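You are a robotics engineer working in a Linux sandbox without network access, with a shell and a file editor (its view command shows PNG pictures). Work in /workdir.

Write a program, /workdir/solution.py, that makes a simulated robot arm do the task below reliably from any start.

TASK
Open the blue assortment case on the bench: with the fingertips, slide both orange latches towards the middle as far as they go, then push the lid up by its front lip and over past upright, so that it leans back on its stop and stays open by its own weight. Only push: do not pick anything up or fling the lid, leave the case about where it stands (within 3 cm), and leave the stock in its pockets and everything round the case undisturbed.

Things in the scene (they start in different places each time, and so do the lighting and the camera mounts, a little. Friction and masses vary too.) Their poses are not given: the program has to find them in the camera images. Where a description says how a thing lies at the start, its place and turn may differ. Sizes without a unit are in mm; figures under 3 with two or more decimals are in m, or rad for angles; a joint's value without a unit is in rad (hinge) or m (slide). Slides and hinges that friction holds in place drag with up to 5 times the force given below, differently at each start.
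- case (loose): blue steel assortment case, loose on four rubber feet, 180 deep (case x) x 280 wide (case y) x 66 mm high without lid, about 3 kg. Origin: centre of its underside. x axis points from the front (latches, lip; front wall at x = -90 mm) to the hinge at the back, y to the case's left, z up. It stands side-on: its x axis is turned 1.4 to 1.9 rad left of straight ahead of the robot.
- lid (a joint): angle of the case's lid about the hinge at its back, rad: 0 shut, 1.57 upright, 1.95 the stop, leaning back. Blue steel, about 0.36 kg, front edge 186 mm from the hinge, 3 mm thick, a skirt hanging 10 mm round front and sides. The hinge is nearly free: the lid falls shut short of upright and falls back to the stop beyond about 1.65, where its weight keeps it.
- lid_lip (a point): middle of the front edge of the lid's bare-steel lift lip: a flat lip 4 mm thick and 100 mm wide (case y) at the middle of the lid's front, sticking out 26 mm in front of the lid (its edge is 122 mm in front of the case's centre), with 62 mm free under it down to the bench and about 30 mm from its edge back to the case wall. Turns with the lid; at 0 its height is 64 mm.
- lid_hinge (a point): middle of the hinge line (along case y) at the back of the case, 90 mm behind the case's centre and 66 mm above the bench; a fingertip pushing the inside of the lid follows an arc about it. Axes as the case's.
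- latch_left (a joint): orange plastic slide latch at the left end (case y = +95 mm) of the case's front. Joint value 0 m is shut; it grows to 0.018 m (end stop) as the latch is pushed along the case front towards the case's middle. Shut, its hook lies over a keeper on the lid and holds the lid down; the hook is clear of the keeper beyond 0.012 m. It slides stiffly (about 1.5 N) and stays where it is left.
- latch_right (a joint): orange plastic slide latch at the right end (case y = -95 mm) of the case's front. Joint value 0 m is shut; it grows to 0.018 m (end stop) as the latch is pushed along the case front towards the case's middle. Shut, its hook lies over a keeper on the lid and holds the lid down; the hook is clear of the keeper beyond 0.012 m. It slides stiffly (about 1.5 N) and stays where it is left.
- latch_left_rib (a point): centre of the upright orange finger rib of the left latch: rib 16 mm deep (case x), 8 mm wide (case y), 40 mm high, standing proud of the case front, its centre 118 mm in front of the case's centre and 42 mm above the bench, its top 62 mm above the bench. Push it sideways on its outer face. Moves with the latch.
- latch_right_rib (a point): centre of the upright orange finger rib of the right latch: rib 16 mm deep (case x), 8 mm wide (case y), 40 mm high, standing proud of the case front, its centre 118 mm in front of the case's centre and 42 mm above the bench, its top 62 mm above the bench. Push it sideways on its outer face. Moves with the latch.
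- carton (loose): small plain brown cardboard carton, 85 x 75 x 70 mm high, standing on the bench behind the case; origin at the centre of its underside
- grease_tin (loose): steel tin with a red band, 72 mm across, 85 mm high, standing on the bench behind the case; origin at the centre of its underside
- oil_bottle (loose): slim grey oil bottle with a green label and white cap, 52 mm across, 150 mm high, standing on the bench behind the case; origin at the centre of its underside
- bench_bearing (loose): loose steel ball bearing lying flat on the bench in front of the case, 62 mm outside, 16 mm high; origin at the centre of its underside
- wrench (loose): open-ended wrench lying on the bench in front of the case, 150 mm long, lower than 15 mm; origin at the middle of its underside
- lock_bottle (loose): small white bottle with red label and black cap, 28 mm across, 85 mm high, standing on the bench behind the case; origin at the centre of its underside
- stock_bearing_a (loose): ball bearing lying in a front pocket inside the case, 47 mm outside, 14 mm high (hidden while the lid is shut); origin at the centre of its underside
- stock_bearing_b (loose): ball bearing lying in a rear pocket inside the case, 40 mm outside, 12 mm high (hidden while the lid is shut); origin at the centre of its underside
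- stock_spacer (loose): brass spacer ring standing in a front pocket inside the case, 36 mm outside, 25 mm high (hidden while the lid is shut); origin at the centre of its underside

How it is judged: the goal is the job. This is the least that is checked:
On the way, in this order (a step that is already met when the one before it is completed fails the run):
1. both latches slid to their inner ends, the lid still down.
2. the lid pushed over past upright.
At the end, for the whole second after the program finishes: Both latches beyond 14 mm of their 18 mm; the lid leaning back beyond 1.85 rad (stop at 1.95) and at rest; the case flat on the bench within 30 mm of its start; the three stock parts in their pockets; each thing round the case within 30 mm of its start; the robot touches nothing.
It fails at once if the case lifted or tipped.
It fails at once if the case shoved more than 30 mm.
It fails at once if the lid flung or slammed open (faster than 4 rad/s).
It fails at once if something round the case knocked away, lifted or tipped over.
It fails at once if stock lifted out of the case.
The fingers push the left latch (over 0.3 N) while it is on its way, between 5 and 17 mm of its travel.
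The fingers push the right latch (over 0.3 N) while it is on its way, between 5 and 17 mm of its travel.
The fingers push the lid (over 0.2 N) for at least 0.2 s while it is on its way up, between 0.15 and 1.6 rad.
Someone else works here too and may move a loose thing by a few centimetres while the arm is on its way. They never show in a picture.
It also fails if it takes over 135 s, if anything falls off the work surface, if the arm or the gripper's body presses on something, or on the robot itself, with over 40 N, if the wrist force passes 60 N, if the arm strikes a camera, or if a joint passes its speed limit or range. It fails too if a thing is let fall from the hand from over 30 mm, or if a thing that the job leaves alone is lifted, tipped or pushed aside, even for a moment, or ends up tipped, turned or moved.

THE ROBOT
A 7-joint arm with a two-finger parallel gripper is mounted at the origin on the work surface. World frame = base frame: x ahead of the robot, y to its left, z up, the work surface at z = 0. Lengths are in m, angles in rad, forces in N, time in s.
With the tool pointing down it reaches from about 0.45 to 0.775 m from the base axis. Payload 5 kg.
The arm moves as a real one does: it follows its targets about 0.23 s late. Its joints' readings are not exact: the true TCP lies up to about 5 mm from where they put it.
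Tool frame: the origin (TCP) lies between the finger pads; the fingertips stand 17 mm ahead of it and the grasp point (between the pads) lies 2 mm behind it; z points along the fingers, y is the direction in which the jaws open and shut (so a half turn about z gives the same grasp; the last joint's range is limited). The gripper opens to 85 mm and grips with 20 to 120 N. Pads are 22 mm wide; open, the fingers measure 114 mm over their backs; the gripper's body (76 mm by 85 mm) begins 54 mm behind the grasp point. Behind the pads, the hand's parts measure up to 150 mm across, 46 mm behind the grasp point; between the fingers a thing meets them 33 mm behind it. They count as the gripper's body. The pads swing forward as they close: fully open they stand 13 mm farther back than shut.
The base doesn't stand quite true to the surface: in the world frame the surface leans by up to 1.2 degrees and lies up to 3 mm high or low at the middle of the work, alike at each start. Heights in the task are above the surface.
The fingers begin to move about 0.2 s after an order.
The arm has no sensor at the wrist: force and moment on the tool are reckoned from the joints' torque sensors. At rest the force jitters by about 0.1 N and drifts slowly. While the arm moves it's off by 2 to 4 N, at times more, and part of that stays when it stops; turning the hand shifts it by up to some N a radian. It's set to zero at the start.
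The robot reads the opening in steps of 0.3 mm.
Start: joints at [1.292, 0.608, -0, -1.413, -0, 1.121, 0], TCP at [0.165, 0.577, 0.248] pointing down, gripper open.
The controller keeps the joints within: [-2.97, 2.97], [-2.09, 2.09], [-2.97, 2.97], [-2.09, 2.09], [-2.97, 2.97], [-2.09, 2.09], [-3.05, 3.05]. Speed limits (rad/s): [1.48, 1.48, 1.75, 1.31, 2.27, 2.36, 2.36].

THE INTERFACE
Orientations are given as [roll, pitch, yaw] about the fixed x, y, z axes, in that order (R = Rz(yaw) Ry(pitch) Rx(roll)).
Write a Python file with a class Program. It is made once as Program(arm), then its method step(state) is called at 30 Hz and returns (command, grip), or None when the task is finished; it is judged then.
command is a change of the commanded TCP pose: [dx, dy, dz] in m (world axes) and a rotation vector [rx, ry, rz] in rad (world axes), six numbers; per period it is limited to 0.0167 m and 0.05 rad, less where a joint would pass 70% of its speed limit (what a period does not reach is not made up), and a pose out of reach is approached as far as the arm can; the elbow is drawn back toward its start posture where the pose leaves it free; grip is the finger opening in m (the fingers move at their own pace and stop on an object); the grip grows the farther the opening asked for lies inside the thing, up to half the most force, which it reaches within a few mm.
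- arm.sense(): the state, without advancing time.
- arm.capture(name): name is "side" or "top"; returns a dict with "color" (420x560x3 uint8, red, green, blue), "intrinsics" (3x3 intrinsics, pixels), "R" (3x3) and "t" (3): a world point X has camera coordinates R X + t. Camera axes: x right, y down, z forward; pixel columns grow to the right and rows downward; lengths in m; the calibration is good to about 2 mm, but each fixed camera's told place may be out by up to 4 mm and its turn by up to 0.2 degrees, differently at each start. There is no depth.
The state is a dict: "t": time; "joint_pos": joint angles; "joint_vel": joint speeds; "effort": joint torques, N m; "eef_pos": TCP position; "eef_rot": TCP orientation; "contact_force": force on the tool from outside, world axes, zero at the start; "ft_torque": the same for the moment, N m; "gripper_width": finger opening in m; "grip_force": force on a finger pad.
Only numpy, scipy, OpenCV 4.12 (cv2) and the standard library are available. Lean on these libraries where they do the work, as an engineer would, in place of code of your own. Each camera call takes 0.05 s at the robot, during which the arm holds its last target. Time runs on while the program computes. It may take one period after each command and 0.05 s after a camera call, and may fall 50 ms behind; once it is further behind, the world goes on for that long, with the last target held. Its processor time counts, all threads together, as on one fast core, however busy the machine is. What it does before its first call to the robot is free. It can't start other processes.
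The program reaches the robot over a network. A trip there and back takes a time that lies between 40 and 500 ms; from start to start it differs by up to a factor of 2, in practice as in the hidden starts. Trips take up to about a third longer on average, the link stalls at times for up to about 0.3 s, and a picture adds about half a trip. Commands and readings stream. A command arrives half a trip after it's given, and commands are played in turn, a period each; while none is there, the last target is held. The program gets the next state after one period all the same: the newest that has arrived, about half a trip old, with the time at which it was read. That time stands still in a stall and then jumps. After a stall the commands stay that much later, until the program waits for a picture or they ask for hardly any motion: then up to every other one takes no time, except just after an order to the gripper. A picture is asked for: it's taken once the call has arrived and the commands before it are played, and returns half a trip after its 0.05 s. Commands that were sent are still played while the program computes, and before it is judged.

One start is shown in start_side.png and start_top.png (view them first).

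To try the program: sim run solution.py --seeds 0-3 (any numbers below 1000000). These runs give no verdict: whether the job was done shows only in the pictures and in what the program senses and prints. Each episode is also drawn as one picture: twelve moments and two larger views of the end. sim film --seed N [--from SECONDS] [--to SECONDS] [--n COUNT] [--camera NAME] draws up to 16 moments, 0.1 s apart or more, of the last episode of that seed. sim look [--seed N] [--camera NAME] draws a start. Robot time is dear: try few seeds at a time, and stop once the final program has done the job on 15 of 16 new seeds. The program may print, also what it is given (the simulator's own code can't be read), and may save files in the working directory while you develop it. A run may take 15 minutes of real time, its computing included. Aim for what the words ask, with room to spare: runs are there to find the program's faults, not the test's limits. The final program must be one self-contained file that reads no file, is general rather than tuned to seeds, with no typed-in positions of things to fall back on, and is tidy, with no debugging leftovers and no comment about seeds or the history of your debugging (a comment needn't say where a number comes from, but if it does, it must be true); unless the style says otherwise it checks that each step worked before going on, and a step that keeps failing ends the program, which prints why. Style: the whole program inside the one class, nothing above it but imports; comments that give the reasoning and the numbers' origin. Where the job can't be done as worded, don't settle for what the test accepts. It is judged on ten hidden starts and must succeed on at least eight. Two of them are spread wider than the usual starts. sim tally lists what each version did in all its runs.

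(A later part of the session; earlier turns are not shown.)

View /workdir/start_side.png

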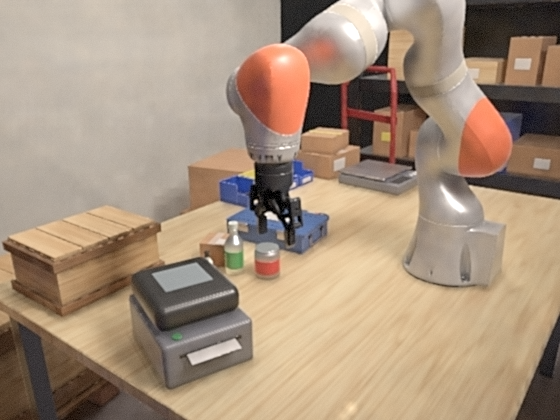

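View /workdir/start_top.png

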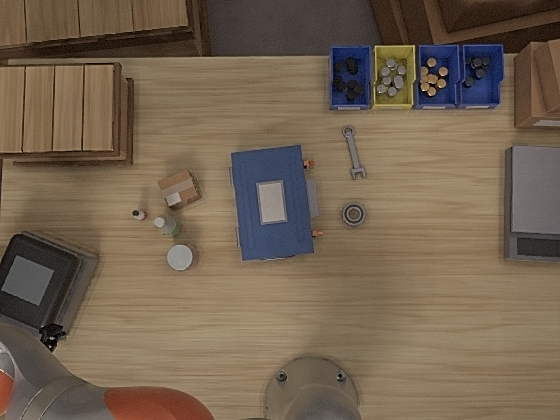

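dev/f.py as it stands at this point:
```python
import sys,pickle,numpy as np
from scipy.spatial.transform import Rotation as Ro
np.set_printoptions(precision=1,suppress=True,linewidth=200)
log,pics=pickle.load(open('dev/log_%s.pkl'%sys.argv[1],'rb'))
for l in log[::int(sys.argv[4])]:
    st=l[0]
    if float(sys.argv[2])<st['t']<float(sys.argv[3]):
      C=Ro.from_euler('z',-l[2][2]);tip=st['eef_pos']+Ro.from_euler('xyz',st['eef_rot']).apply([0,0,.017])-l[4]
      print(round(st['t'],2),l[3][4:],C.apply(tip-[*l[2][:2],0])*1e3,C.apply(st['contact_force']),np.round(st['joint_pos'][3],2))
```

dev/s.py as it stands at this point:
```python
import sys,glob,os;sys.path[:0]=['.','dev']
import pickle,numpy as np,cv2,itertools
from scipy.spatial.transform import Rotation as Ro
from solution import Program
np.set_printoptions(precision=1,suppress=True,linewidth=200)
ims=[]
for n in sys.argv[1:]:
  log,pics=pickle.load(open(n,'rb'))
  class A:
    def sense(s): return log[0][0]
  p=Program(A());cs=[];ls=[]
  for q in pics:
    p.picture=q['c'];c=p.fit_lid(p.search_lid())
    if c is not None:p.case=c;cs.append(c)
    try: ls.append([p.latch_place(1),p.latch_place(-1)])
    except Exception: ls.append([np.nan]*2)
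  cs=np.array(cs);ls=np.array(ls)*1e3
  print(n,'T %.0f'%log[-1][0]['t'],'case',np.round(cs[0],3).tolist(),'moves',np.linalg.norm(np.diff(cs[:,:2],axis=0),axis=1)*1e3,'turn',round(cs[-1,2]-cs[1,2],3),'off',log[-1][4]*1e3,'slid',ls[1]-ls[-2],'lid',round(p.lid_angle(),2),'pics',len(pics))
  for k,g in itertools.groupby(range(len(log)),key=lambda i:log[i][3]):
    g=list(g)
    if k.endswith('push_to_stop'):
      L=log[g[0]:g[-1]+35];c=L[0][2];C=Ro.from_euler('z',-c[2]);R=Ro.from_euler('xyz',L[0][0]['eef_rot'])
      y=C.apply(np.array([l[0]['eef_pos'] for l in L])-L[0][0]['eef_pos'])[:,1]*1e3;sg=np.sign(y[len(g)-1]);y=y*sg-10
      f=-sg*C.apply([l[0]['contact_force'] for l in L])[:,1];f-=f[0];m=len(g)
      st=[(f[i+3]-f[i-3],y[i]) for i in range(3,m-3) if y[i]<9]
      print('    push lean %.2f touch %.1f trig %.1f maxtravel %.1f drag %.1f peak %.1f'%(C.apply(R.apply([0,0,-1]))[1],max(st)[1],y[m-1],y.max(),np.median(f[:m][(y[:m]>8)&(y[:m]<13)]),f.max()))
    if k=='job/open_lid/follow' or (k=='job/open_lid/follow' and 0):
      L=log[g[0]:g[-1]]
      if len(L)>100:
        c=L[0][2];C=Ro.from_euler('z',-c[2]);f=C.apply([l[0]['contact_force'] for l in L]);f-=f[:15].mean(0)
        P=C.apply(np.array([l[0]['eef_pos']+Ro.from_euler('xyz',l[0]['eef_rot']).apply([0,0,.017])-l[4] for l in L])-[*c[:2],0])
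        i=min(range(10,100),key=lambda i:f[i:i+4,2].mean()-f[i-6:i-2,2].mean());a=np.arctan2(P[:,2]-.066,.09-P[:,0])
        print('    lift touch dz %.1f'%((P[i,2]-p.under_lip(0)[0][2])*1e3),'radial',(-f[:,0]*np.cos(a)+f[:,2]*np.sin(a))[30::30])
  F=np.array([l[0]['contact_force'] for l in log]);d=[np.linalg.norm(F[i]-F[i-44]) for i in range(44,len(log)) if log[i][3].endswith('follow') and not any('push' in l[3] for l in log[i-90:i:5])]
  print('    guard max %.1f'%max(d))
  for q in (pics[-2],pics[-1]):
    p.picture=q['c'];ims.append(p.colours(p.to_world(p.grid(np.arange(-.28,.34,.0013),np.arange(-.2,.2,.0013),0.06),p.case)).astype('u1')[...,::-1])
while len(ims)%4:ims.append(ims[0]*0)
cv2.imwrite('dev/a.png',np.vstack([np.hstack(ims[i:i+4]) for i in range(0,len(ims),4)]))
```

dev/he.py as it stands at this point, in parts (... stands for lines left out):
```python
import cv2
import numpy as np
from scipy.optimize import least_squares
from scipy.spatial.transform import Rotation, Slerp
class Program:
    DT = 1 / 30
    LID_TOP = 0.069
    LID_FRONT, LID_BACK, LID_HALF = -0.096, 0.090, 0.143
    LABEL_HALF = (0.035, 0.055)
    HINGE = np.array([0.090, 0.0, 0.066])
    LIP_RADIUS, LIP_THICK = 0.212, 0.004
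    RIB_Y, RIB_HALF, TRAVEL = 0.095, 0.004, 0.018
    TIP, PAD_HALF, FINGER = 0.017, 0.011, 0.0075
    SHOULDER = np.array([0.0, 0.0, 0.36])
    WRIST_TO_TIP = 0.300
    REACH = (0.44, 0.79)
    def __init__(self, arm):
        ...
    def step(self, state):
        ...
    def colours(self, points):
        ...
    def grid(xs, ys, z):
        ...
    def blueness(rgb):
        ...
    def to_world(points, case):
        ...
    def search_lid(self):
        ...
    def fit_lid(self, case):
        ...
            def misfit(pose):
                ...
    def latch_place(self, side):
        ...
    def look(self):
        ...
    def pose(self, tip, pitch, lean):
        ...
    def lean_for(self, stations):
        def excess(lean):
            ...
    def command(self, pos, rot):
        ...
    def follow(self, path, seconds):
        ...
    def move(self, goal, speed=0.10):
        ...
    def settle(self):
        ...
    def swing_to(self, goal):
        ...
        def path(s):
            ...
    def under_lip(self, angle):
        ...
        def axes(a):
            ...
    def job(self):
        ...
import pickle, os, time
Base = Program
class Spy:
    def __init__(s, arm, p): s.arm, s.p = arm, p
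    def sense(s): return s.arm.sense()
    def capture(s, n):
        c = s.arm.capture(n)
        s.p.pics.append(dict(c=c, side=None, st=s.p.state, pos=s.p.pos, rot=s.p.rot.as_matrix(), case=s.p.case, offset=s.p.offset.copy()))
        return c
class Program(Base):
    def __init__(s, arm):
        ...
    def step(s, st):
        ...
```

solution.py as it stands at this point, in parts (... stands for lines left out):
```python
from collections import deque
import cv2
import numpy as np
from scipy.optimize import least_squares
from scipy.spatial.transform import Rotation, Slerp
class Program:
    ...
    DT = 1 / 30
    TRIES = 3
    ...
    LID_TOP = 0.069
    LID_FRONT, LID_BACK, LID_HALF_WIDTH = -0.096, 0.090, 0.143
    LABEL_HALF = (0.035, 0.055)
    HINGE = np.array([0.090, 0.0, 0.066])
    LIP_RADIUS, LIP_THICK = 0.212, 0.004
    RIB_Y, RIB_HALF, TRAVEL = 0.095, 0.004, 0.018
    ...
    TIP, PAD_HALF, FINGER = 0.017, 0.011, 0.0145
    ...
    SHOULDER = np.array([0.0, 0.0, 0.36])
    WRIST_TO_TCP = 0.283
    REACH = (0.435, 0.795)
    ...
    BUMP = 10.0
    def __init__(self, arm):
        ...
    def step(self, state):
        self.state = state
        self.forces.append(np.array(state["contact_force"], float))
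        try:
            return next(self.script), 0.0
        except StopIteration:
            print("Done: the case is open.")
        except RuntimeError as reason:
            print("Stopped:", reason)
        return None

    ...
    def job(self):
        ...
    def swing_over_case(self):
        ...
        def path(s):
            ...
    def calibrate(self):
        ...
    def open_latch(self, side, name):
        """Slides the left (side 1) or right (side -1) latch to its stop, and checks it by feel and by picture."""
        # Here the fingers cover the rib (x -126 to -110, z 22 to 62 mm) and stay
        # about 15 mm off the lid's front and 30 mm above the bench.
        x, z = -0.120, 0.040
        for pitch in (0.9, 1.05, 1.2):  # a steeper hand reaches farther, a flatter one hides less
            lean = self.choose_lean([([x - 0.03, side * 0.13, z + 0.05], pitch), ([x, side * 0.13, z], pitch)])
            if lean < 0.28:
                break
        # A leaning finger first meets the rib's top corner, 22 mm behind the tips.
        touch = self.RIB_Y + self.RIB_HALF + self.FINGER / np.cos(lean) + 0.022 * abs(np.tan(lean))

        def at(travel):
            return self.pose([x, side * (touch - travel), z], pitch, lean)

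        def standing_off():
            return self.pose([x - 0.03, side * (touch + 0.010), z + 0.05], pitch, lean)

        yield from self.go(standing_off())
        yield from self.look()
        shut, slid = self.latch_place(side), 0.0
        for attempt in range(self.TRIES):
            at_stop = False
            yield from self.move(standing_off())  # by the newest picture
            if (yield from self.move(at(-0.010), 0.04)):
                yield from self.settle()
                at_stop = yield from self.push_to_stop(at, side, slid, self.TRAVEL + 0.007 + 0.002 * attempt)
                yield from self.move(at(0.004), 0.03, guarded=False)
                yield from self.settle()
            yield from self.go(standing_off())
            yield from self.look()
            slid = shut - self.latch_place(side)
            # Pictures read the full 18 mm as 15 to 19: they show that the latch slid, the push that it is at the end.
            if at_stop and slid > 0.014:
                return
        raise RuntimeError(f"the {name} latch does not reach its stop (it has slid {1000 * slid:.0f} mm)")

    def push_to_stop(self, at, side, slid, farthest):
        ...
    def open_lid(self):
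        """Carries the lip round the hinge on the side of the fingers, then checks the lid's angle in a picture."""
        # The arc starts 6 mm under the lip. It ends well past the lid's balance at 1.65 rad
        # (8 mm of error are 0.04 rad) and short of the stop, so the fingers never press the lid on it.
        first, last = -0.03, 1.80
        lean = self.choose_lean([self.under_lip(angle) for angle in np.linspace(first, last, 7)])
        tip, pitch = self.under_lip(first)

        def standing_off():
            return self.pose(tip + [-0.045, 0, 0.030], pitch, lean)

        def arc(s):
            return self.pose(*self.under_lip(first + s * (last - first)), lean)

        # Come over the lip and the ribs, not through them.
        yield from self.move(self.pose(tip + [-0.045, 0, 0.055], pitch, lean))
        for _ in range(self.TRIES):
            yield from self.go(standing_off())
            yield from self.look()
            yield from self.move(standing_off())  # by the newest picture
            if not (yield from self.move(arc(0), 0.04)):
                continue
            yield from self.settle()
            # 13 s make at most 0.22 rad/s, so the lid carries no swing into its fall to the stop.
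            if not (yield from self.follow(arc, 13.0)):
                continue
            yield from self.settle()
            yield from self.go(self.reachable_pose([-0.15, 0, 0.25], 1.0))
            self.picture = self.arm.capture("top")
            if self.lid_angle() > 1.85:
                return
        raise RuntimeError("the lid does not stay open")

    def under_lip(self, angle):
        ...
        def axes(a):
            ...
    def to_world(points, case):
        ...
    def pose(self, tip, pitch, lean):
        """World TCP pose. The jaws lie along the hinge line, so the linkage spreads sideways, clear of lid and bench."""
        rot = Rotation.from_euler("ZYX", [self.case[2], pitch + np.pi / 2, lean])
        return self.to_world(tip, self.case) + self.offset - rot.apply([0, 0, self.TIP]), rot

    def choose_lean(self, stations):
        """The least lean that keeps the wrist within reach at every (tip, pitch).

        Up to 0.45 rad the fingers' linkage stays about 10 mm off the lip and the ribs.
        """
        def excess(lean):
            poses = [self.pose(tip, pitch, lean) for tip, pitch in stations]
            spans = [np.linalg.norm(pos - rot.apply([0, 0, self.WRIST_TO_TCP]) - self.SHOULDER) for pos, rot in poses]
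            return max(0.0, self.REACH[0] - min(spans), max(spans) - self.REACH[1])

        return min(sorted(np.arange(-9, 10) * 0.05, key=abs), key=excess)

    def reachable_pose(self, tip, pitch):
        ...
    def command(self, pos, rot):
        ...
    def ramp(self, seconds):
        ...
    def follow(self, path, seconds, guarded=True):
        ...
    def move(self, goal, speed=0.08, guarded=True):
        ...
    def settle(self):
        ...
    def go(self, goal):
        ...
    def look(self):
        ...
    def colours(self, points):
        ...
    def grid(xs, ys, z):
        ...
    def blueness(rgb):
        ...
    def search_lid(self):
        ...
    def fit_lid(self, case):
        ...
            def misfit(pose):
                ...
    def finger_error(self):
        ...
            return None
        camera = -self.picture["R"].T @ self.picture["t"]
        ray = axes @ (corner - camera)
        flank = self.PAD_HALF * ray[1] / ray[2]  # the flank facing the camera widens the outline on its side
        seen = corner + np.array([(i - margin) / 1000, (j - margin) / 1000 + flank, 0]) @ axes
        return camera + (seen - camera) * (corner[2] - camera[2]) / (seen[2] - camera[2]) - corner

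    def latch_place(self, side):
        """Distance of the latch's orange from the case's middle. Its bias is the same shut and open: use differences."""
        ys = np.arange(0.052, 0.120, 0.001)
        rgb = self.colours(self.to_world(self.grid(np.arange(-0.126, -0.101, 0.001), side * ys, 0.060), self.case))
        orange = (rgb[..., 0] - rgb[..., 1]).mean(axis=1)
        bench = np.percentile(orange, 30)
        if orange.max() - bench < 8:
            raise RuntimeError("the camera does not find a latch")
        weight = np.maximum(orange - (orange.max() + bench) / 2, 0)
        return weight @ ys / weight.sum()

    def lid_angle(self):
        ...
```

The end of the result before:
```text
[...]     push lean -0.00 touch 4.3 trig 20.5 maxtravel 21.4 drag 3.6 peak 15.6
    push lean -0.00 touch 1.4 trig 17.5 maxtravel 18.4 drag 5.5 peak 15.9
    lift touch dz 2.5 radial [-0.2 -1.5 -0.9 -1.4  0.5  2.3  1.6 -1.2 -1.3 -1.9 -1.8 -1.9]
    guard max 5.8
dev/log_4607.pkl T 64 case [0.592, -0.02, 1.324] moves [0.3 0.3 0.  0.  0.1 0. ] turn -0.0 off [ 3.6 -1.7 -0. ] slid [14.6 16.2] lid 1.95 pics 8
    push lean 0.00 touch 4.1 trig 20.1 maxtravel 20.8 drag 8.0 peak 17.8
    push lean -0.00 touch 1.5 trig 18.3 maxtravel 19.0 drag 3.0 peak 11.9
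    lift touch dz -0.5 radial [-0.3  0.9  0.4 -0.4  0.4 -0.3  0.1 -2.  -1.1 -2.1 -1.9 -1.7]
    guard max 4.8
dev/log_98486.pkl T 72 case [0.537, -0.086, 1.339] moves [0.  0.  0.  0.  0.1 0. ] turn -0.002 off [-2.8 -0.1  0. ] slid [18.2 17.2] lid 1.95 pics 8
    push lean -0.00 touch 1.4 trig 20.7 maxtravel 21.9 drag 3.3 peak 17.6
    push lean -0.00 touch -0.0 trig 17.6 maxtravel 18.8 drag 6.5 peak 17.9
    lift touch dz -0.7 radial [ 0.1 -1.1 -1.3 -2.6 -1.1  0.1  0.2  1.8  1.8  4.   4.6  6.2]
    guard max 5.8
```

```bash
cd /workdir; sed -i "s/'slid',ls\[1\]-ls\[-2\]/'latch',ls[0],ls[-2]/" dev/s.py; python3 dev/s.py dev/log_* | grep -o "latch.*\|touch.*trig [0-9.]*"; cat > dev/l.py <<'E'
import sys,glob;sys.path[:0]=['.','dev']
import pickle,numpy as np
from solution import Program
np.set_printoptions(precision=1,suppress=True,linewidth=200)
for n in glob.glob('dev/log_*'):
  log,pics=pickle.load(open(n,'rb'))
  class A:
    def sense(s): return log[0][0]
  p=Program(A());r=[]
  for q in pics[:-1]:
    p.picture=q['c'];p.case=p.fit_lid(p.search_lid());r.append([p.latch_place(1),p.latch_place(-1)])
  print(n);print(np.array(r).T*1e3)
E
python3 dev/l.py; python3 dev/f.py 42854 16 23 4
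```

```text
latch [92.8 92.6] [77.  76.7] lid 1.94 pics 8
touch 4.7 trig 20.9
touch 1.8 trig 18.6
latch [91.7 91.3] [77.4 76.3] lid 1.94 pics 8
touch 4.3 trig 20.5
touch 1.4 trig 17.5
latch [91.4 93.4] [76.4 77.4] lid 1.95 pics 8
touch 4.1 trig 20.1
touch 1.5 trig 18.3
latch [94.6 93.2] [76.6 76.3] lid 1.95 pics 8
touch 1.4 trig 20.7
touch -0.0 trig 17.6
dev/log_4607.pkl
[[91.4 91.  91.5 76.4 76.5 76.4 76.4]
 [93.4 93.6 93.5 93.6 93.5 77.3 77.4]]
dev/log_42854.pkl
[[91.7 91.9 91.6 76.9 77.4 77.3 77.4]
 [91.3 91.3 91.4 91.3 90.7 76.  76.3]]
dev/log_39102.pkl
[[92.8 92.7 92.8 77.  77.1 77.3 77. ]
 [92.6 93.2 92.7 92.6 92.6 76.8 76.7]]
dev/log_98486.pkl
[[94.6 94.8 94.6 76.5 76.7 76.7 76.6]
 [93.2 93.5 93.1 93.2 93.2 76.2 76.3]]
16.07 open_latch/settle [-125.6  123.5   49.2] [1.2 0.6 1.2] -1.7
16.19 open_latch/settle [-123.2  123.5   45.3] [0.6 0.2 2. ] -1.7
16.33 open_latch/settle [-121.3  123.5   42.1] [ 0.2 -0.6  1.9] -1.7
16.48 open_latch/push_to_stop [-120.4  123.5   40.7] [ 0.4 -0.4  1.9] -1.7
16.61 open_latch/push_to_stop [-120.1  123.5   40.2] [ 0.3 -0.3  2.1] -1.7
16.71 open_latch/push_to_stop [-120.1  123.5   40.1] [ 0.2 -0.3  2.2] -1.7
16.87 open_latch/push_to_stop [-120.   123.5   40. ] [ 0.2 -0.6  2.3] -1.7
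17.0 open_latch/push_to_stop [-120.   123.5   40. ] [ 0.4 -0.4  2. ] -1.7
17.12 open_latch/push_to_stop [-120.   123.1   40. ] [ 0.4 -0.2  1.9] -1.7
17.27 open_latch/push_to_stop [-120.   122.2   40. ] [0.3 0.3 1.1] -1.7
17.4 open_latch/push_to_stop [-120.   121.3   40. ] [0.9 0.7 0.9] -1.7
17.54 open_latch/push_to_stop [-120.   120.2   40. ] [0.6 0.7 0.8] -1.7
17.65 open_latch/push_to_stop [-120.   119.4   40. ] [0.8 0.8 0.9] -1.69
17.81 open_latch/push_to_stop [-120.   118.1   40. ] [0.7 1.  0.5] -1.69
17.94 open_latch/push_to_stop [-120.   117.1   40. ] [1.1 1.3 0.6] -1.69
18.07 open_latch/push_to_stop [-120.  116.   40.] [1.  1.3 0.6] -1.68
18.18 open_latch/push_to_stop [-120.   115.2   40. ] [1.  1.4 0.6] -1.68
18.34 open_latch/push_to_stop [-120.   113.9   40. ] [1.6 1.3 0.5] -1.68
18.47 open_latch/push_to_stop [-120.   112.9   40. ] [1.4 1.5 0.7] -1.68
18.61 open_latch/push_to_stop [-120.   111.8   40. ] [0.8 1.7 0.6] -1.67
18.73 open_latch/push_to_stop [-120.   110.8   40. ] [0.8 1.1 0.9] -1.67
18.86 open_latch/push_to_stop [-120.   109.8   40. ] [0.9 1.1 0.9] -1.67
19.01 open_latch/push_to_stop [-120.   108.7   40. ] [0.5 2.1 1.4] -1.66
19.13 open_latch/push_to_stop [-120.   107.8   40. ] [0.3 3.7 2. ] -1.66
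19.27 open_latch/push_to_stop [-120.   106.8   40. ] [0.8 3.4 1.8] -1.66
19.4 open_latch/push_to_stop [-120.   105.7   40. ] [1.  3.3 2. ] -1.66
19.54 open_latch/push_to_stop [-120.   104.6   40. ] [1.4 3.4 1.9] -1.65
19.68 open_latch/push_to_stop [-120.   103.5   40. ] [1.4 3.2 1.6] -1.65
19.8 open_latch/push_to_stop [-120.   102.5   40. ] [1.2 3.  1.4] -1.65
19.94 open_latch/push_to_stop [-120.   101.4   40. ] [1.1 3.2 1.4] -1.64
20.07 open_latch/push_to_stop [-120.   100.7   40. ] [1.4 3.4 1.4] -1.64
20.21 open_latch/push_to_stop [-120.   100.2   40. ] [1.4 3.  1.4] -1.64
20.34 open_latch/push_to_stop [-120.    99.8   40. ] [1.4 2.8 1.5] -1.64
20.43 open_latch/push_to_stop [-120.    99.6   40. ] [1.4 3.  1.4] -1.64
20.6 open_latch/push_to_stop [-120.    99.1   40. ] [2.  2.7 1. ] -1.64
20.74 open_latch/push_to_stop [-120.    98.8   40. ] [1.8 2.7 1.1] -1.64
20.88 open_latch/push_to_stop [-120.    98.4   40. ] [1.9 2.8 1.1] -1.64
21.01 open_latch/push_to_stop [-120.    98.1   40. ] [1.9 2.9 0.9] -1.64
21.14 open_latch/push_to_stop [-120.    97.8   40. ] [1.6 3.1 0.6] -1.63
21.27 open_latch/push_to_stop [-120.    97.4   40. ] [1.6 2.7 0.6] -1.63
21.41 open_latch/push_to_stop [-119.9   97.1   40. ] [1.8 3.  0.8] -1.63
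21.52 open_latch/push_to_stop [-119.9   96.8   40. ] [1.5 3.  0.9] -1.63
21.67 open_latch/push_to_stop [-119.9   96.5   40. ] [1.5 3.  1.1] -1.63
21.81 open_latch/push_to_stop [-119.9   96.1   40. ] [1.7 3.2 0.9] -1.63
21.94 open_latch/push_to_stop [-119.9   95.8   40. ] [1.4 3.  0.8] -1.63
22.07 open_latch/push_to_stop [-119.9   95.4   40. ] [1.7 3.2 0.8] -1.63
22.19 open_latch/push_to_stop [-119.9   95.2   40. ] [1.8 3.2 0.8] -1.63
22.33 open_latch/push_to_stop [-119.9   94.8   40. ] [1.9 3.1 0.7] -1.63
22.46 open_latch/push_to_stop [-119.9   94.5   40. ] [1.7 2.8 0.6] -1.63
22.6 open_latch/push_to_stop [-119.9   94.1   40. ] [1.5 3.  0.3] -1.62
22.74 open_latch/push_to_stop [-119.9   93.8   40. ] [1.5 3.2 0.4] -1.62
22.88 open_latch/push_to_stop [-119.9   93.4   40. ] [1.7 3.4 0.4] -1.62
```

```bash
cd /workdir; python3 - <<'E'
s=open('solution.py').read()
s=s.replace("        shut, slid = self.latch_place(side), 0.0\n","        slid = self.latch_travel(side)\n")
s=s.replace("slid = shut - self.latch_place(side)","slid = self.latch_travel(side)")
s=s.replace('''            # Pictures read the full 18 mm as 15 to 19: they show that the latch slid, the push that it is at the end.
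            if at_stop and slid > 0.014:''','''            # The picture is good to about 1 mm; the push tells that it is the very end.
            if at_stop and slid > self.TRAVEL - 0.002:''')
s=s.replace('''    def latch_place(self, side):
        """Distance of the latch's orange from the case's middle. Its bias is the same shut and open: use differences."""''','''    def latch_travel(self, side):
        """How far the latch has slid, from the middle of its orange along the case's front."""''')
s=s.replace("return weight @ ys / weight.sum()","return self.RIB_Y - weight @ ys / weight.sum()")
open('solution.py','w').write(s)
E
sed -i 's/latch_place/latch_travel/g' dev/*.py
# dev-only: first picture tells a place 4 cm off, as if the case were moved during the swing
python3 - <<'E'
w=open('/workdir/dev/wrap.txt').read()
w=w.replace("        c = s.arm.capture(n)\n","        c = s.arm.capture(n)\n        if not s.p.pics: c = dict(c, t=c['t'] + c['R'] @ np.array([0.028, -0.028, 0]))\n")
open('/workdir/dev/fake.py','w').write(open('/workdir/solution.py').read()+w)
E
python3 - <<'E'
import pickle,glob,cv2,numpy as np
o=[]
for n in glob.glob('/workdir/dev/log_*'):
    l,p=pickle.load(open(n,'rb'));a,b=p[0]['c']['color'].astype('f'),p[-1]['c']['color'].astype('f')
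    o.append(cv2.resize(((a+b)/2)[60:300,30:430,::-1].astype('u1'),None,fx=2,fy=2))
cv2.imwrite('/workdir/dev/b.png',np.vstack([np.hstack(o[:2]),np.hstack(o[2:4])]))
E
sim run dev/fake.py --seeds 2,29 | tee dev/out.txt;  python3 dev/s.py $(grep -o 'dev/log_.*pkl' dev/out.txt)
```

View /workdir/dev/b.png

```text
seed 2: ran (73.88 s)
  peaks (forces smoothed over 0.04 s; joint_speed as a share of its limit): {'wrist_N': 15.52, 'joint_speed': 0.4}
  printed:
    Done: the case is open.
    /workdir/dev/log_36988.pkl
seed 29: ran (72.72 s)
  peaks (forces smoothed over 0.04 s; joint_speed as a share of its limit): {'wrist_N': 16.25, 'joint_speed': 0.43}
  printed:
    Done: the case is open.
    /workdir/dev/log_94028.pkl
seed 2 drawn, picture: /workdir/pics/film_22_2.png
seed 29 drawn, picture: /workdir/pics/film_22_29.png
2 run
dev/log_36988.pkl T 72 case [0.523, 0.036, 1.541] moves [39.1  0.2  0.   0.   0.   0.2  0. ] turn -0.001 off [-4.8  0.1  0. ] latch [1.  3.5] [18.1 18.2] lid 1.92 pics 9
    push lean -0.00 touch 1.8 trig 19.1 maxtravel 20.0 drag 3.0 peak 13.1
    push lean -0.00 touch 3.3 trig 19.1 maxtravel 20.3 drag 5.0 peak 15.1
    lift touch dz 1.3 radial [-0.4  0.1 -0.3 -0.6 -0.8  0.8 -0.1 -0.6 -1.  -0.4 -0.5 -0.4]
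    guard max 6.1
dev/log_94028.pkl T 71 case [0.561, 0.0, 1.125] moves [39.8  0.2  0.1  0.   0.   0.   0. ] turn 0.0 off [ 1.9 -0.1  0. ] latch [1.6 3.5] [18.3 19.1] lid 1.94 pics 9
    push lean -0.05 touch 2.2 trig 20.6 maxtravel 21.4 drag 6.3 peak 16.2
    push lean -0.00 touch 2.5 trig 18.6 maxtravel 19.4 drag 6.9 peak 16.8
    lift touch dz -0.2 radial [-0.4 -1.3 -1.1 -1.5 -1.9 -0.4 -0.   0.6  0.9  2.5  0.9  1.2]
    guard max 5.3
```

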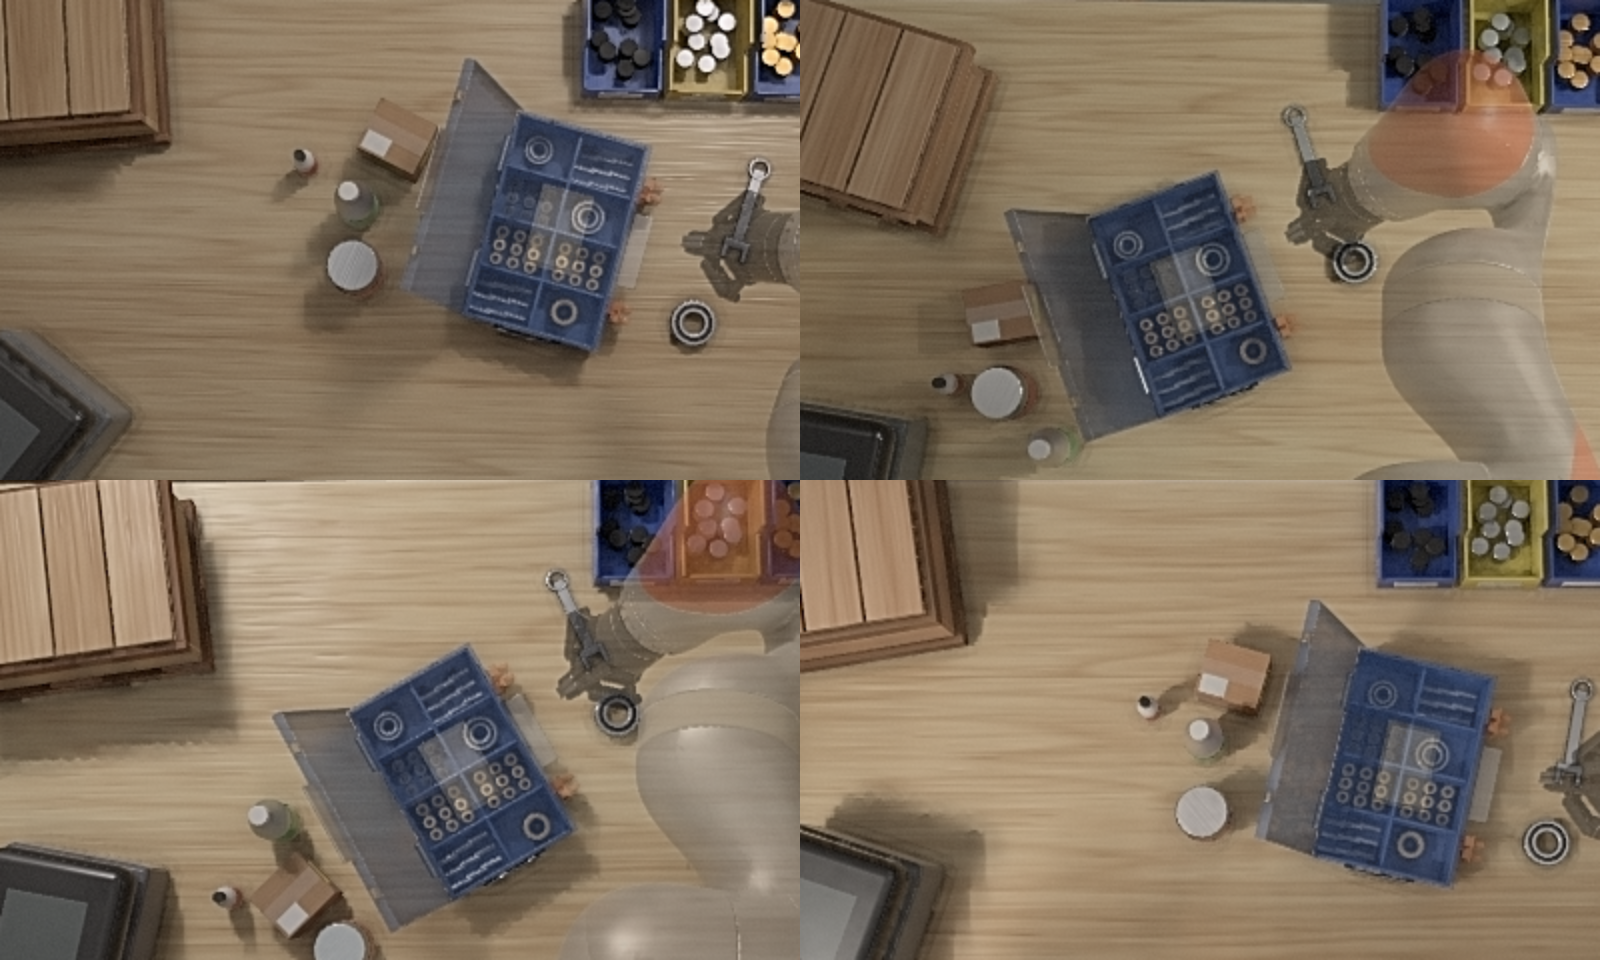

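```bash
cd /workdir; python3 - <<'E'
s=open('solution.py').read()
s=s.replace("yield from self.move(self.pose(tip + [-0.045, 0, 0.055], pitch, lean))","yield from self.go(self.pose(tip + [-0.045, 0, 0.060], pitch, lean))")
s=s.replace('''self.TRAVEL - 0.002:
                return''','''self.TRAVEL - 0.002:
                print(f"The {name} latch is at its stop, seen at {1000 * slid:.0f} mm.")
                return''')
s=s.replace('''            if self.lid_angle() > 1.85:
                return''','''            angle = self.lid_angle()
            if angle > 1.85:
                print(f"The lid leans back on its stop, seen at {angle:.2f} rad.")
                return''')
s=s.replace('''        except StopIteration:
            print("Done: the case is open.")
''','''        except StopIteration:
            print("Done.")
''')
s=s.replace("Up to 0.45 rad the fingers' linkage stays about 10 mm off the lip and the ribs.","It is kept to 0.45 rad: by estimate, more would bring the fingers' linkage within 10 mm of the lip.")
open('solution.py','w').write(s)
E
sim run solution.py --seeds 500-507 | grep -v "printed:" | sed 's/peaks (.*)://'
```

```text
seed 500: ran (69.44 s)
   {'wrist_N': 14.07, 'joint_speed': 0.47}
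    The left latch is at its stop, seen at 18 mm.
    The right latch is at its stop, seen at 19 mm.
    The lid leans back on its stop, seen at 1.95 rad.
    Done.
seed 501: ran (72.03 s)
   {'wrist_N': 16.19, 'joint_speed': 0.41}
    The left latch is at its stop, seen at 19 mm.
    The right latch is at its stop, seen at 18 mm.
    The lid leans back on its stop, seen at 1.94 rad.
    Done.
seed 502: ran (72.73 s)
   {'wrist_N': 15.41, 'joint_speed': 0.42}
    The left latch is at its stop, seen at 18 mm.
    The right latch is at its stop, seen at 19 mm.
    The lid leans back on its stop, seen at 1.94 rad.
    Done.
seed 503: ran (69.1 s)
   {'wrist_N': 15.48, 'joint_speed': 0.45}
    The left latch is at its stop, seen at 18 mm.
    The right latch is at its stop, seen at 19 mm.
    The lid leans back on its stop, seen at 1.95 rad.
    Done.
seed 504: ran (70.36 s)
   {'wrist_N': 14.28, 'joint_speed': 0.44}
    The left latch is at its stop, seen at 18 mm.
    The right latch is at its stop, seen at 19 mm.
    The lid leans back on its stop, seen at 1.95 rad.
    Done.
seed 505: ran (74.76 s)
   {'wrist_N': 17.83, 'joint_speed': 0.41}
    The left latch is at its stop, seen at 19 mm.
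    The right latch is at its stop, seen at 18 mm.
    The lid leans back on its stop, seen at 1.94 rad.
    Done.
seed 506: ran (67.37 s)
   {'wrist_N': 14.45, 'joint_speed': 0.42}
    The left latch is at its stop, seen at 18 mm.
    The right latch is at its stop, seen at 17 mm.
    The lid leans back on its stop, seen at 1.94 rad.
    Done.
seed 507: ran (68.18 s)
   {'wrist_N': 13.06, 'joint_speed': 0.38}
    The left latch is at its stop, seen at 19 mm.
    The right latch is at its stop, seen at 17 mm.
    The lid leans back on its stop, seen at 1.94 rad.
    Done.
seed 500 drawn, picture: /workdir/pics/film_30_500.png
seed 501 drawn, picture: /workdir/pics/film_30_501.png
seed 502 drawn, picture: /workdir/pics/film_30_502.png
seed 503 drawn, picture: /workdir/pics/film_30_503.png
seed 504 drawn, picture: /workdir/pics/film_30_504.png
seed 505 drawn, picture: /workdir/pics/film_30_505.png
seed 506 drawn, picture: /workdir/pics/film_30_506.png
seed 507 drawn, picture: /workdir/pics/film_30_507.png
8 run
```

```bash
cd /workdir; sim film --seed 500 --from 59.5 --to 62.5 --n 16 --camera side; sim run solution.py --seeds 508-515 | grep -v "printed:" | sed 's/peaks (.*)://'; sim tally; ls -t pics | head -12
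```

```text
picture: /workdir/pics/part_0_500.png
seed 508: ran (67.83 s)
   {'wrist_N': 14.95, 'joint_speed': 0.41}
    The left latch is at its stop, seen at 19 mm.
    The right latch is at its stop, seen at 17 mm.
    The lid leans back on its stop, seen at 1.94 rad.
    Done.
seed 509: ran (71.9 s)
   {'wrist_N': 14.45, 'joint_speed': 0.39}
    The left latch is at its stop, seen at 19 mm.
    The right latch is at its stop, seen at 18 mm.
    The lid leans back on its stop, seen at 1.93 rad.
    Done.
seed 510: ran (73.33 s)
   {'wrist_N': 16.93, 'joint_speed': 0.39}
    The left latch is at its stop, seen at 18 mm.
    The right latch is at its stop, seen at 19 mm.
    The lid leans back on its stop, seen at 1.93 rad.
    Done.
seed 511: ran (71.84 s)
   {'wrist_N': 16.63, 'joint_speed': 0.42}
    The left latch is at its stop, seen at 19 mm.
    The right latch is at its stop, seen at 19 mm.
    The lid leans back on its stop, seen at 1.95 rad.
    Done.
seed 512: ran (70.61 s)
   {'wrist_N': 13.44, 'joint_speed': 0.38}
    The left latch is at its stop, seen at 19 mm.
    The right latch is at its stop, seen at 18 mm.
    The lid leans back on its stop, seen at 1.94 rad.
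    Done.
seed 513: ran (70.67 s)
   {'wrist_N': 19.15, 'joint_speed': 0.44}
    The left latch is at its stop, seen at 19 mm.
    The right latch is at its stop, seen at 19 mm.
    The lid leans back on its stop, seen at 1.93 rad.
    Done.
seed 514: ran (71.72 s)
   {'wrist_N': 17.3, 'joint_speed': 0.4}
    The left latch is at its stop, seen at 19 mm.
    The right latch is at its stop, seen at 17 mm.
    The lid leans back on its stop, seen at 1.93 rad.
    Done.
seed 515: ran (74.01 s)
   {'wrist_N': 15.68, 'joint_speed': 0.4}
    The left latch is at its stop, seen at 19 mm.
    The right latch is at its stop, seen at 17 mm.
    The lid leans back on its stop, seen at 1.94 rad.
    Done.
seed 508 drawn, picture: /workdir/pics/film_38_508.png
seed 509 drawn, picture: /workdir/pics/film_38_509.png
seed 510 drawn, picture: /workdir/pics/film_38_510.png
seed 511 drawn, picture: /workdir/pics/film_38_511.png
seed 512 drawn, picture: /workdir/pics/film_38_512.png
seed 513 drawn, picture: /workdir/pics/film_38_513.png
seed 514 drawn, picture: /workdir/pics/film_38_514.png
seed 515 drawn, picture: /workdir/pics/film_38_515.png
8 run
version 1, dev/cap.py: 4 runs, on seeds 0-3; peak wrist force 0 N, highest fall 0 mm, largest shift of a thing to be left alone 0 mm
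version 2, dev/logged.py: 2 runs, on seeds 0-1; peak wrist force 24 N, highest fall 0 mm, largest shift of a thing to be left alone 11 mm
version 3, dev/he.py: 6 runs, on seeds 19-24; peak wrist force 2 N, highest fall 0 mm, largest shift of a thing to be left alone 0 mm
version 4, dev/logged.py: 4 runs, on seeds 13,21-22,25; peak wrist force 17 N, highest fall 0 mm, largest shift of a thing to be left alone 0 mm
version 5, dev/logged.py: 4 runs, on seeds 0,12,14,22; peak wrist force 17 N, highest fall 0 mm, largest shift of a thing to be left alone 0 mm
version 6, dev/fake.py: 2 runs, on seeds 2,29; peak wrist force 16 N, highest fall 0 mm, largest shift of a thing to be left alone 0 mm
version 7, solution.py as it stands: 16 runs, on seeds 500-515; peak wrist force 19 N, highest fall 0 mm, largest shift of a thing to be left alone 1 mm
film_38_515.png
film_38_514.png
film_38_513.png
film_38_512.png
film_38_511.png
film_38_510.png
film_38_509.png
film_38_508.png
part_0_500.png
film_30_507.png
film_30_506.png
film_30_505.png
```

```bash
cd /workdir; python3 - <<'E'
import cv2,glob,numpy as np
o=[cv2.imread(f)[760:1030,130:580] for f in sorted(glob.glob('pics/film_3[08]_5*.png'))]
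cv2.imwrite('dev/a.png',np.vstack([np.hstack(o[i:i+4]) for i in range(0,16,4)]))
E
cat solution.py | sed -n 75,200p
```

View /workdir/dev/a.png

View /workdir/pics/part_0_500.png

```text
            yield from self.open_latch(side, name)
        yield from self.open_lid()

    def swing_over_case(self):
        """Swings round the base, above the tallest thing on the way (the 150 mm bottle)."""
        goal, goal_rot = self.reachable_pose([0, 0, 0.20], 0.75)
        start, start_rot = self.pos, self.rot
        polar = np.array([[np.hypot(p[0], p[1]), np.arctan2(p[1], p[0]), p[2]] for p in (start, goal)])
        # Turning the hand the way the base turns keeps the last joint well inside its range.
        spin = self.case[2] - np.pi - start_rot.as_euler("xyz")[2]
        tilt = (goal_rot * (Rotation.from_euler("z", spin) * start_rot).inv()).as_rotvec()

        def path(s):
            radius, bearing, z = polar[0] + s * (polar[1] - polar[0])
            return (np.array([radius * np.cos(bearing), radius * np.sin(bearing), z + 0.06 * np.sin(np.pi * s)]),
                    Rotation.from_rotvec(s ** 2 * tilt) * Rotation.from_euler("z", s * spin) * start_rot)

        for s in self.ramp(5.0):
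            yield self.command(*path(s))

    def calibrate(self):
        """Camera and arm may disagree by over 10 mm, so show the camera the black fingers over the white label."""
        for _ in range(self.TRIES):
            before = self.case
            yield from self.go(self.reachable_pose([0, 0, 0.115], 0.75))
            yield from self.look()
            if np.linalg.norm(self.case[:2] - before[:2]) > 0.008:
                continue  # the case was moved: the label is no longer behind the fingers
            error = self.finger_error()
            if error is not None:
                self.offset = -error
                return
        raise RuntimeError("the camera does not find the fingertips over the lid's label")

    def open_latch(self, side, name):
        """Slides the left (side 1) or right (side -1) latch to its stop, and checks it by feel and by picture."""
        # Here the fingers cover the rib (x -126 to -110, z 22 to 62 mm) and stay
        # about 15 mm off the lid's front and 30 mm above the bench.
        x, z = -0.120, 0.040
        for pitch in (0.9, 1.05, 1.2):  # a steeper hand reaches farther, a flatter one hides less
            lean = self.choose_lean([([x - 0.03, side * 0.13, z + 0.05], pitch), ([x, side * 0.13, z], pitch)])
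            if lean < 0.28:
                break
        # A leaning finger first meets the rib's top corner, 22 mm behind the tips.
        touch = self.RIB_Y + self.RIB_HALF + self.FINGER / np.cos(lean) + 0.022 * abs(np.tan(lean))

        def at(travel):
            return self.pose([x, side * (touch - travel), z], pitch, lean)

        def standing_off():
            return self.pose([x - 0.03, side * (touch + 0.010), z + 0.05], pitch, lean)

        yield from self.go(standing_off())
        yield from self.look()
        slid = self.latch_travel(side)
        for attempt in range(self.TRIES):
            at_stop = False
            yield from self.move(standing_off())  # by the newest picture
            if (yield from self.move(at(-0.010), 0.04)):
                yield from self.settle()
                at_stop = yield from self.push_to_stop(at, side, slid, self.TRAVEL + 0.007 + 0.002 * attempt)
                yield from self.move(at(0.004), 0.03, guarded=False)
                yield from self.settle()
            yield from self.go(standing_off())
            yield from self.look()
            slid = self.latch_travel(side)
            # The picture is good to about 1 mm; the push tells that it is the very end.
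            if at_stop and slid > self.TRAVEL - 0.002:
                print(f"The {name} latch is at its stop, seen at {1000 * slid:.0f} mm.")
                return
        raise RuntimeError(f"the {name} latch does not reach its stop (it has slid {1000 * slid:.0f} mm)")

    def push_to_stop(self, at, side, slid, farthest):
        """Pushes along at(travel) until the force climbs out of the latch's drag. False if blocked too early.

        The drag is up to 7.5 N and the case itself can slide at about 12 N, so the stop is
        told by a rise of 3 N over the drag, not by a fixed level. Should the case give way
        first, the push ends at `farthest`, some mm past the stop. The last millimetres go
        at 2.5 mm/s, so that the link's and the arm's delay add only about 2 mm.
        """
        origin = at(0.0)[0]
        inward = self.to_world([0, -side, 0], (0, 0, self.case[2]))
        free = np.mean(list(self.forces)[-5:], axis=0)
        # The first touch is a rise of force too, so listen only from beyond it.
        listen_from = np.clip(slid + 0.004, 0.011, self.TRAVEL - 0.003)
        travel, trace, waited = -0.010, [], 0
        while waited < 40:  # after the last command, until its readings are surely back
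            reached = (self.state["eef_pos"] - origin) @ inward
            force = (free - self.forces[-1]) @ inward
            trace.append((reached, force))
            drag = [f for r, f in trace if 0.001 < reached - r < 0.003]
            rising = reached > listen_from and len(drag) > 0 and force > np.median(drag) + 3.0
            if rising or force > 16.0:
                return reached > listen_from
            waited += travel >= farthest
            travel = min(farthest, travel + self.DT * (0.008 if travel < 0.013 else 0.0025))
            yield self.command(*at(travel))
        return True

    def open_lid(self):
        """Carries the lip round the hinge on the side of the fingers, then checks the lid's angle in a picture."""
        # The arc starts 6 mm under the lip. It ends well past the lid's balance at 1.65 rad
        # (8 mm of error are 0.04 rad) and short of the stop, so the fingers never press the lid on it.
        first, last = -0.03, 1.80
        lean = self.choose_lean([self.under_lip(angle) for angle in np.linspace(first, last, 7)])
        tip, pitch = self.under_lip(first)

        def standing_off():
            return self.pose(tip + [-0.045, 0, 0.030], pitch, lean)

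        def arc(s):
            return self.pose(*self.under_lip(first + s * (last - first)), lean)

        # Come over the lip and the ribs, not through them.
        yield from self.go(self.pose(tip + [-0.045, 0, 0.060], pitch, lean))
        for _ in range(self.TRIES):
            yield from self.go(standing_off())
            yield from self.look()
            yield from self.move(standing_off())  # by the newest picture
            if not (yield from self.move(arc(0), 0.04)):
                continue
            yield from self.settle()
            # 13 s make at most 0.22 rad/s, so the lid carries no swing into its fall to the stop.
            if not (yield from self.follow(arc, 13.0)):
                continue
            yield from self.settle()
```

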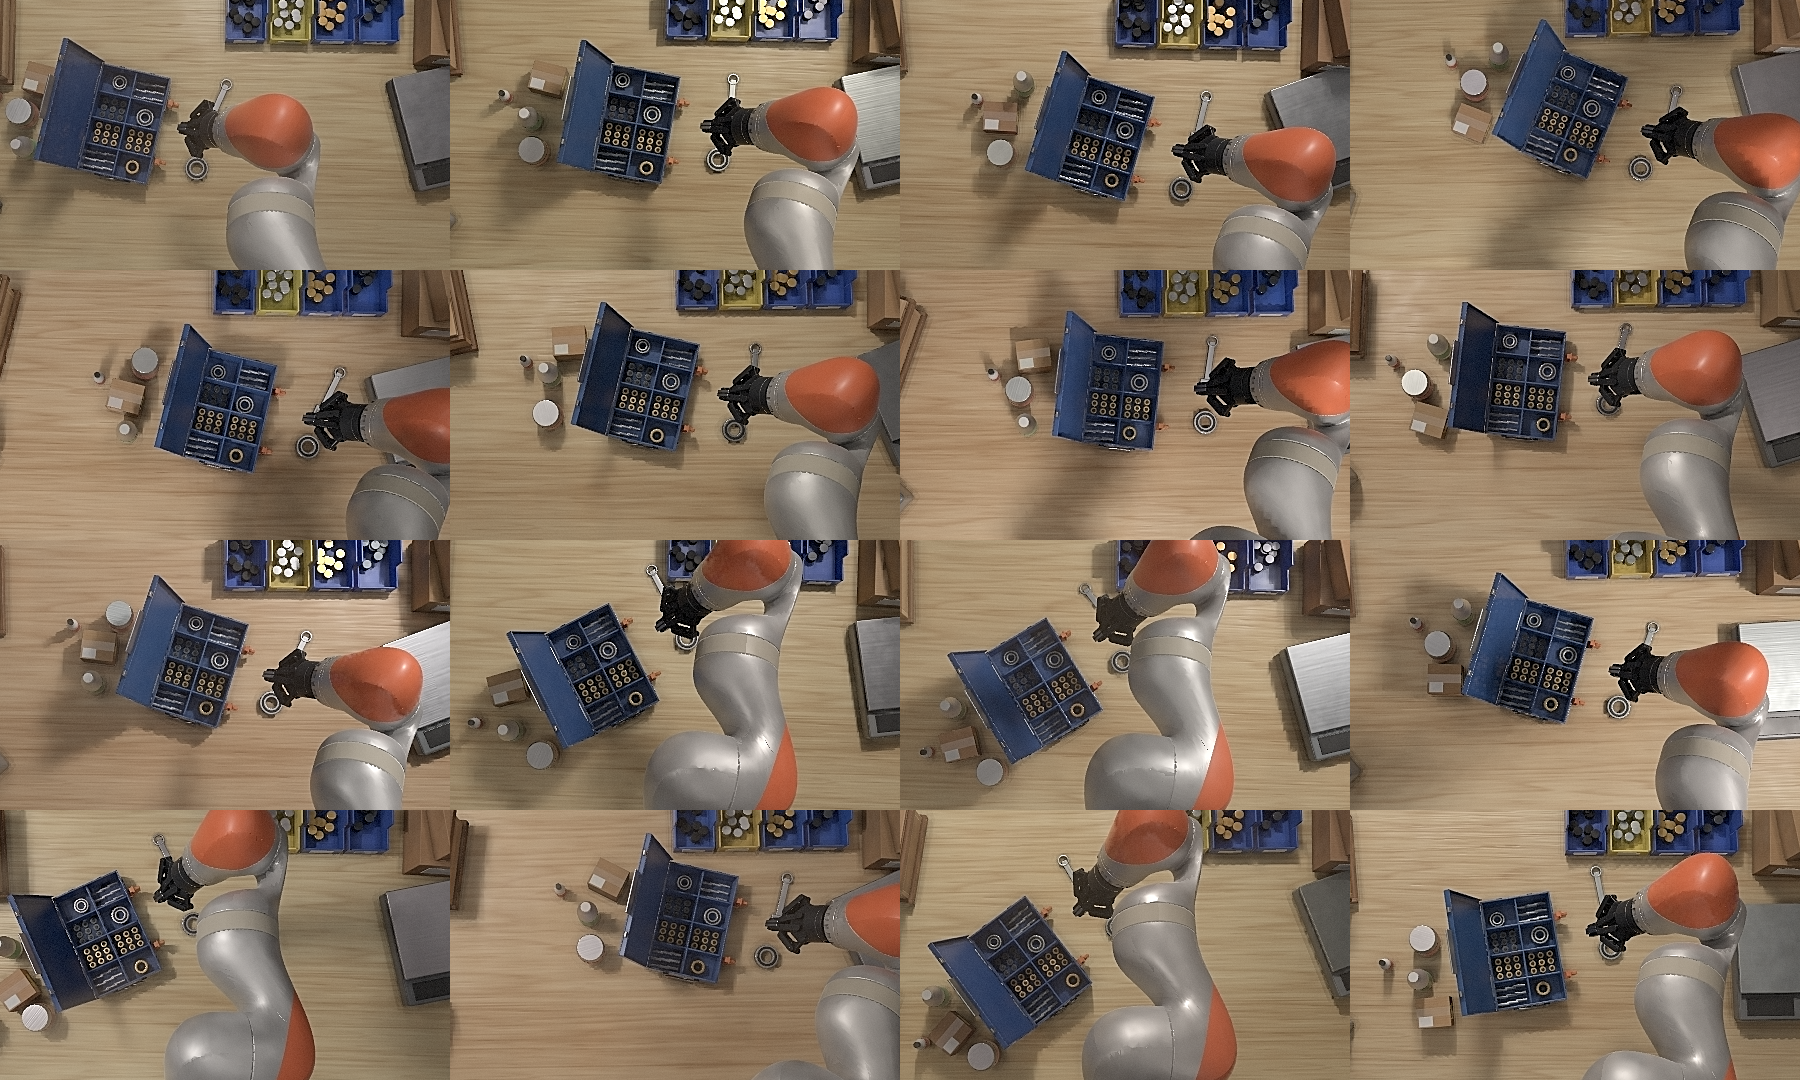

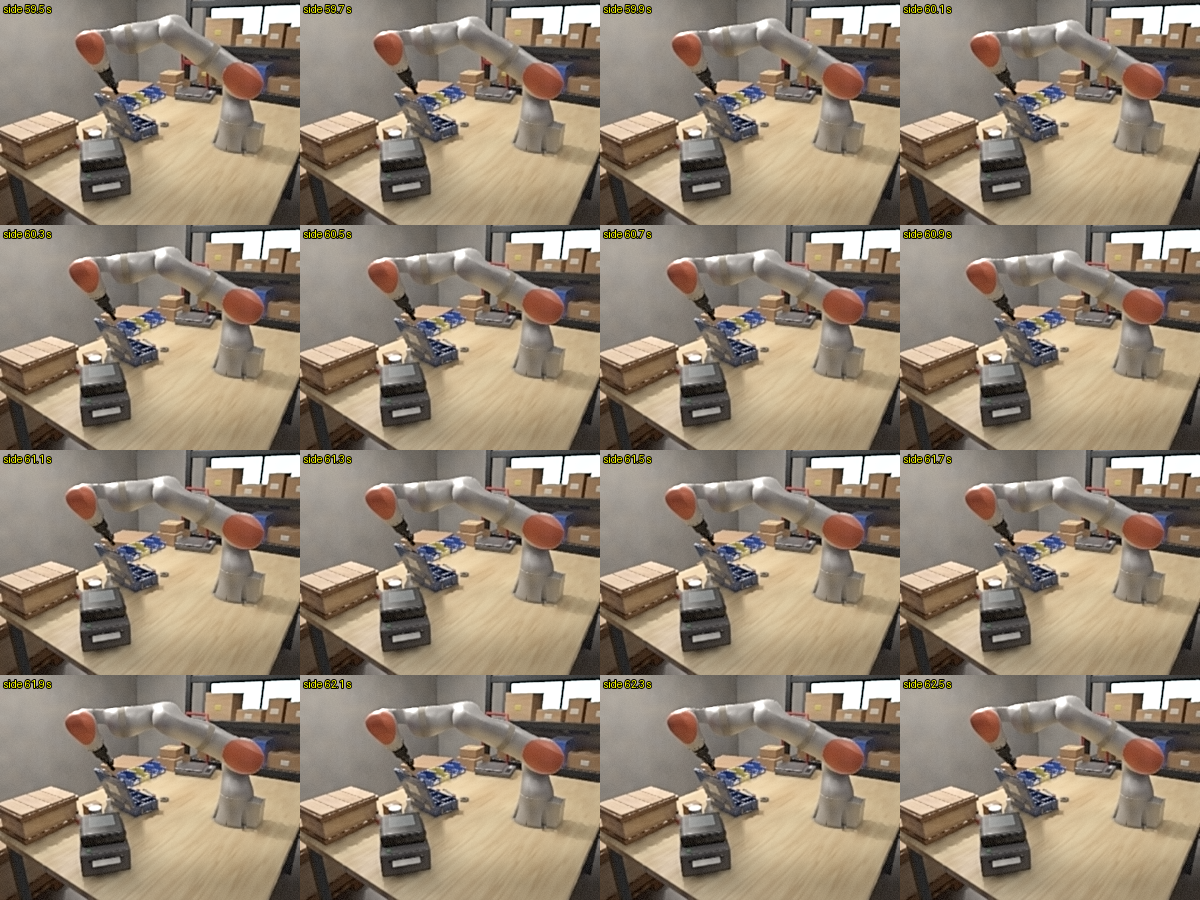

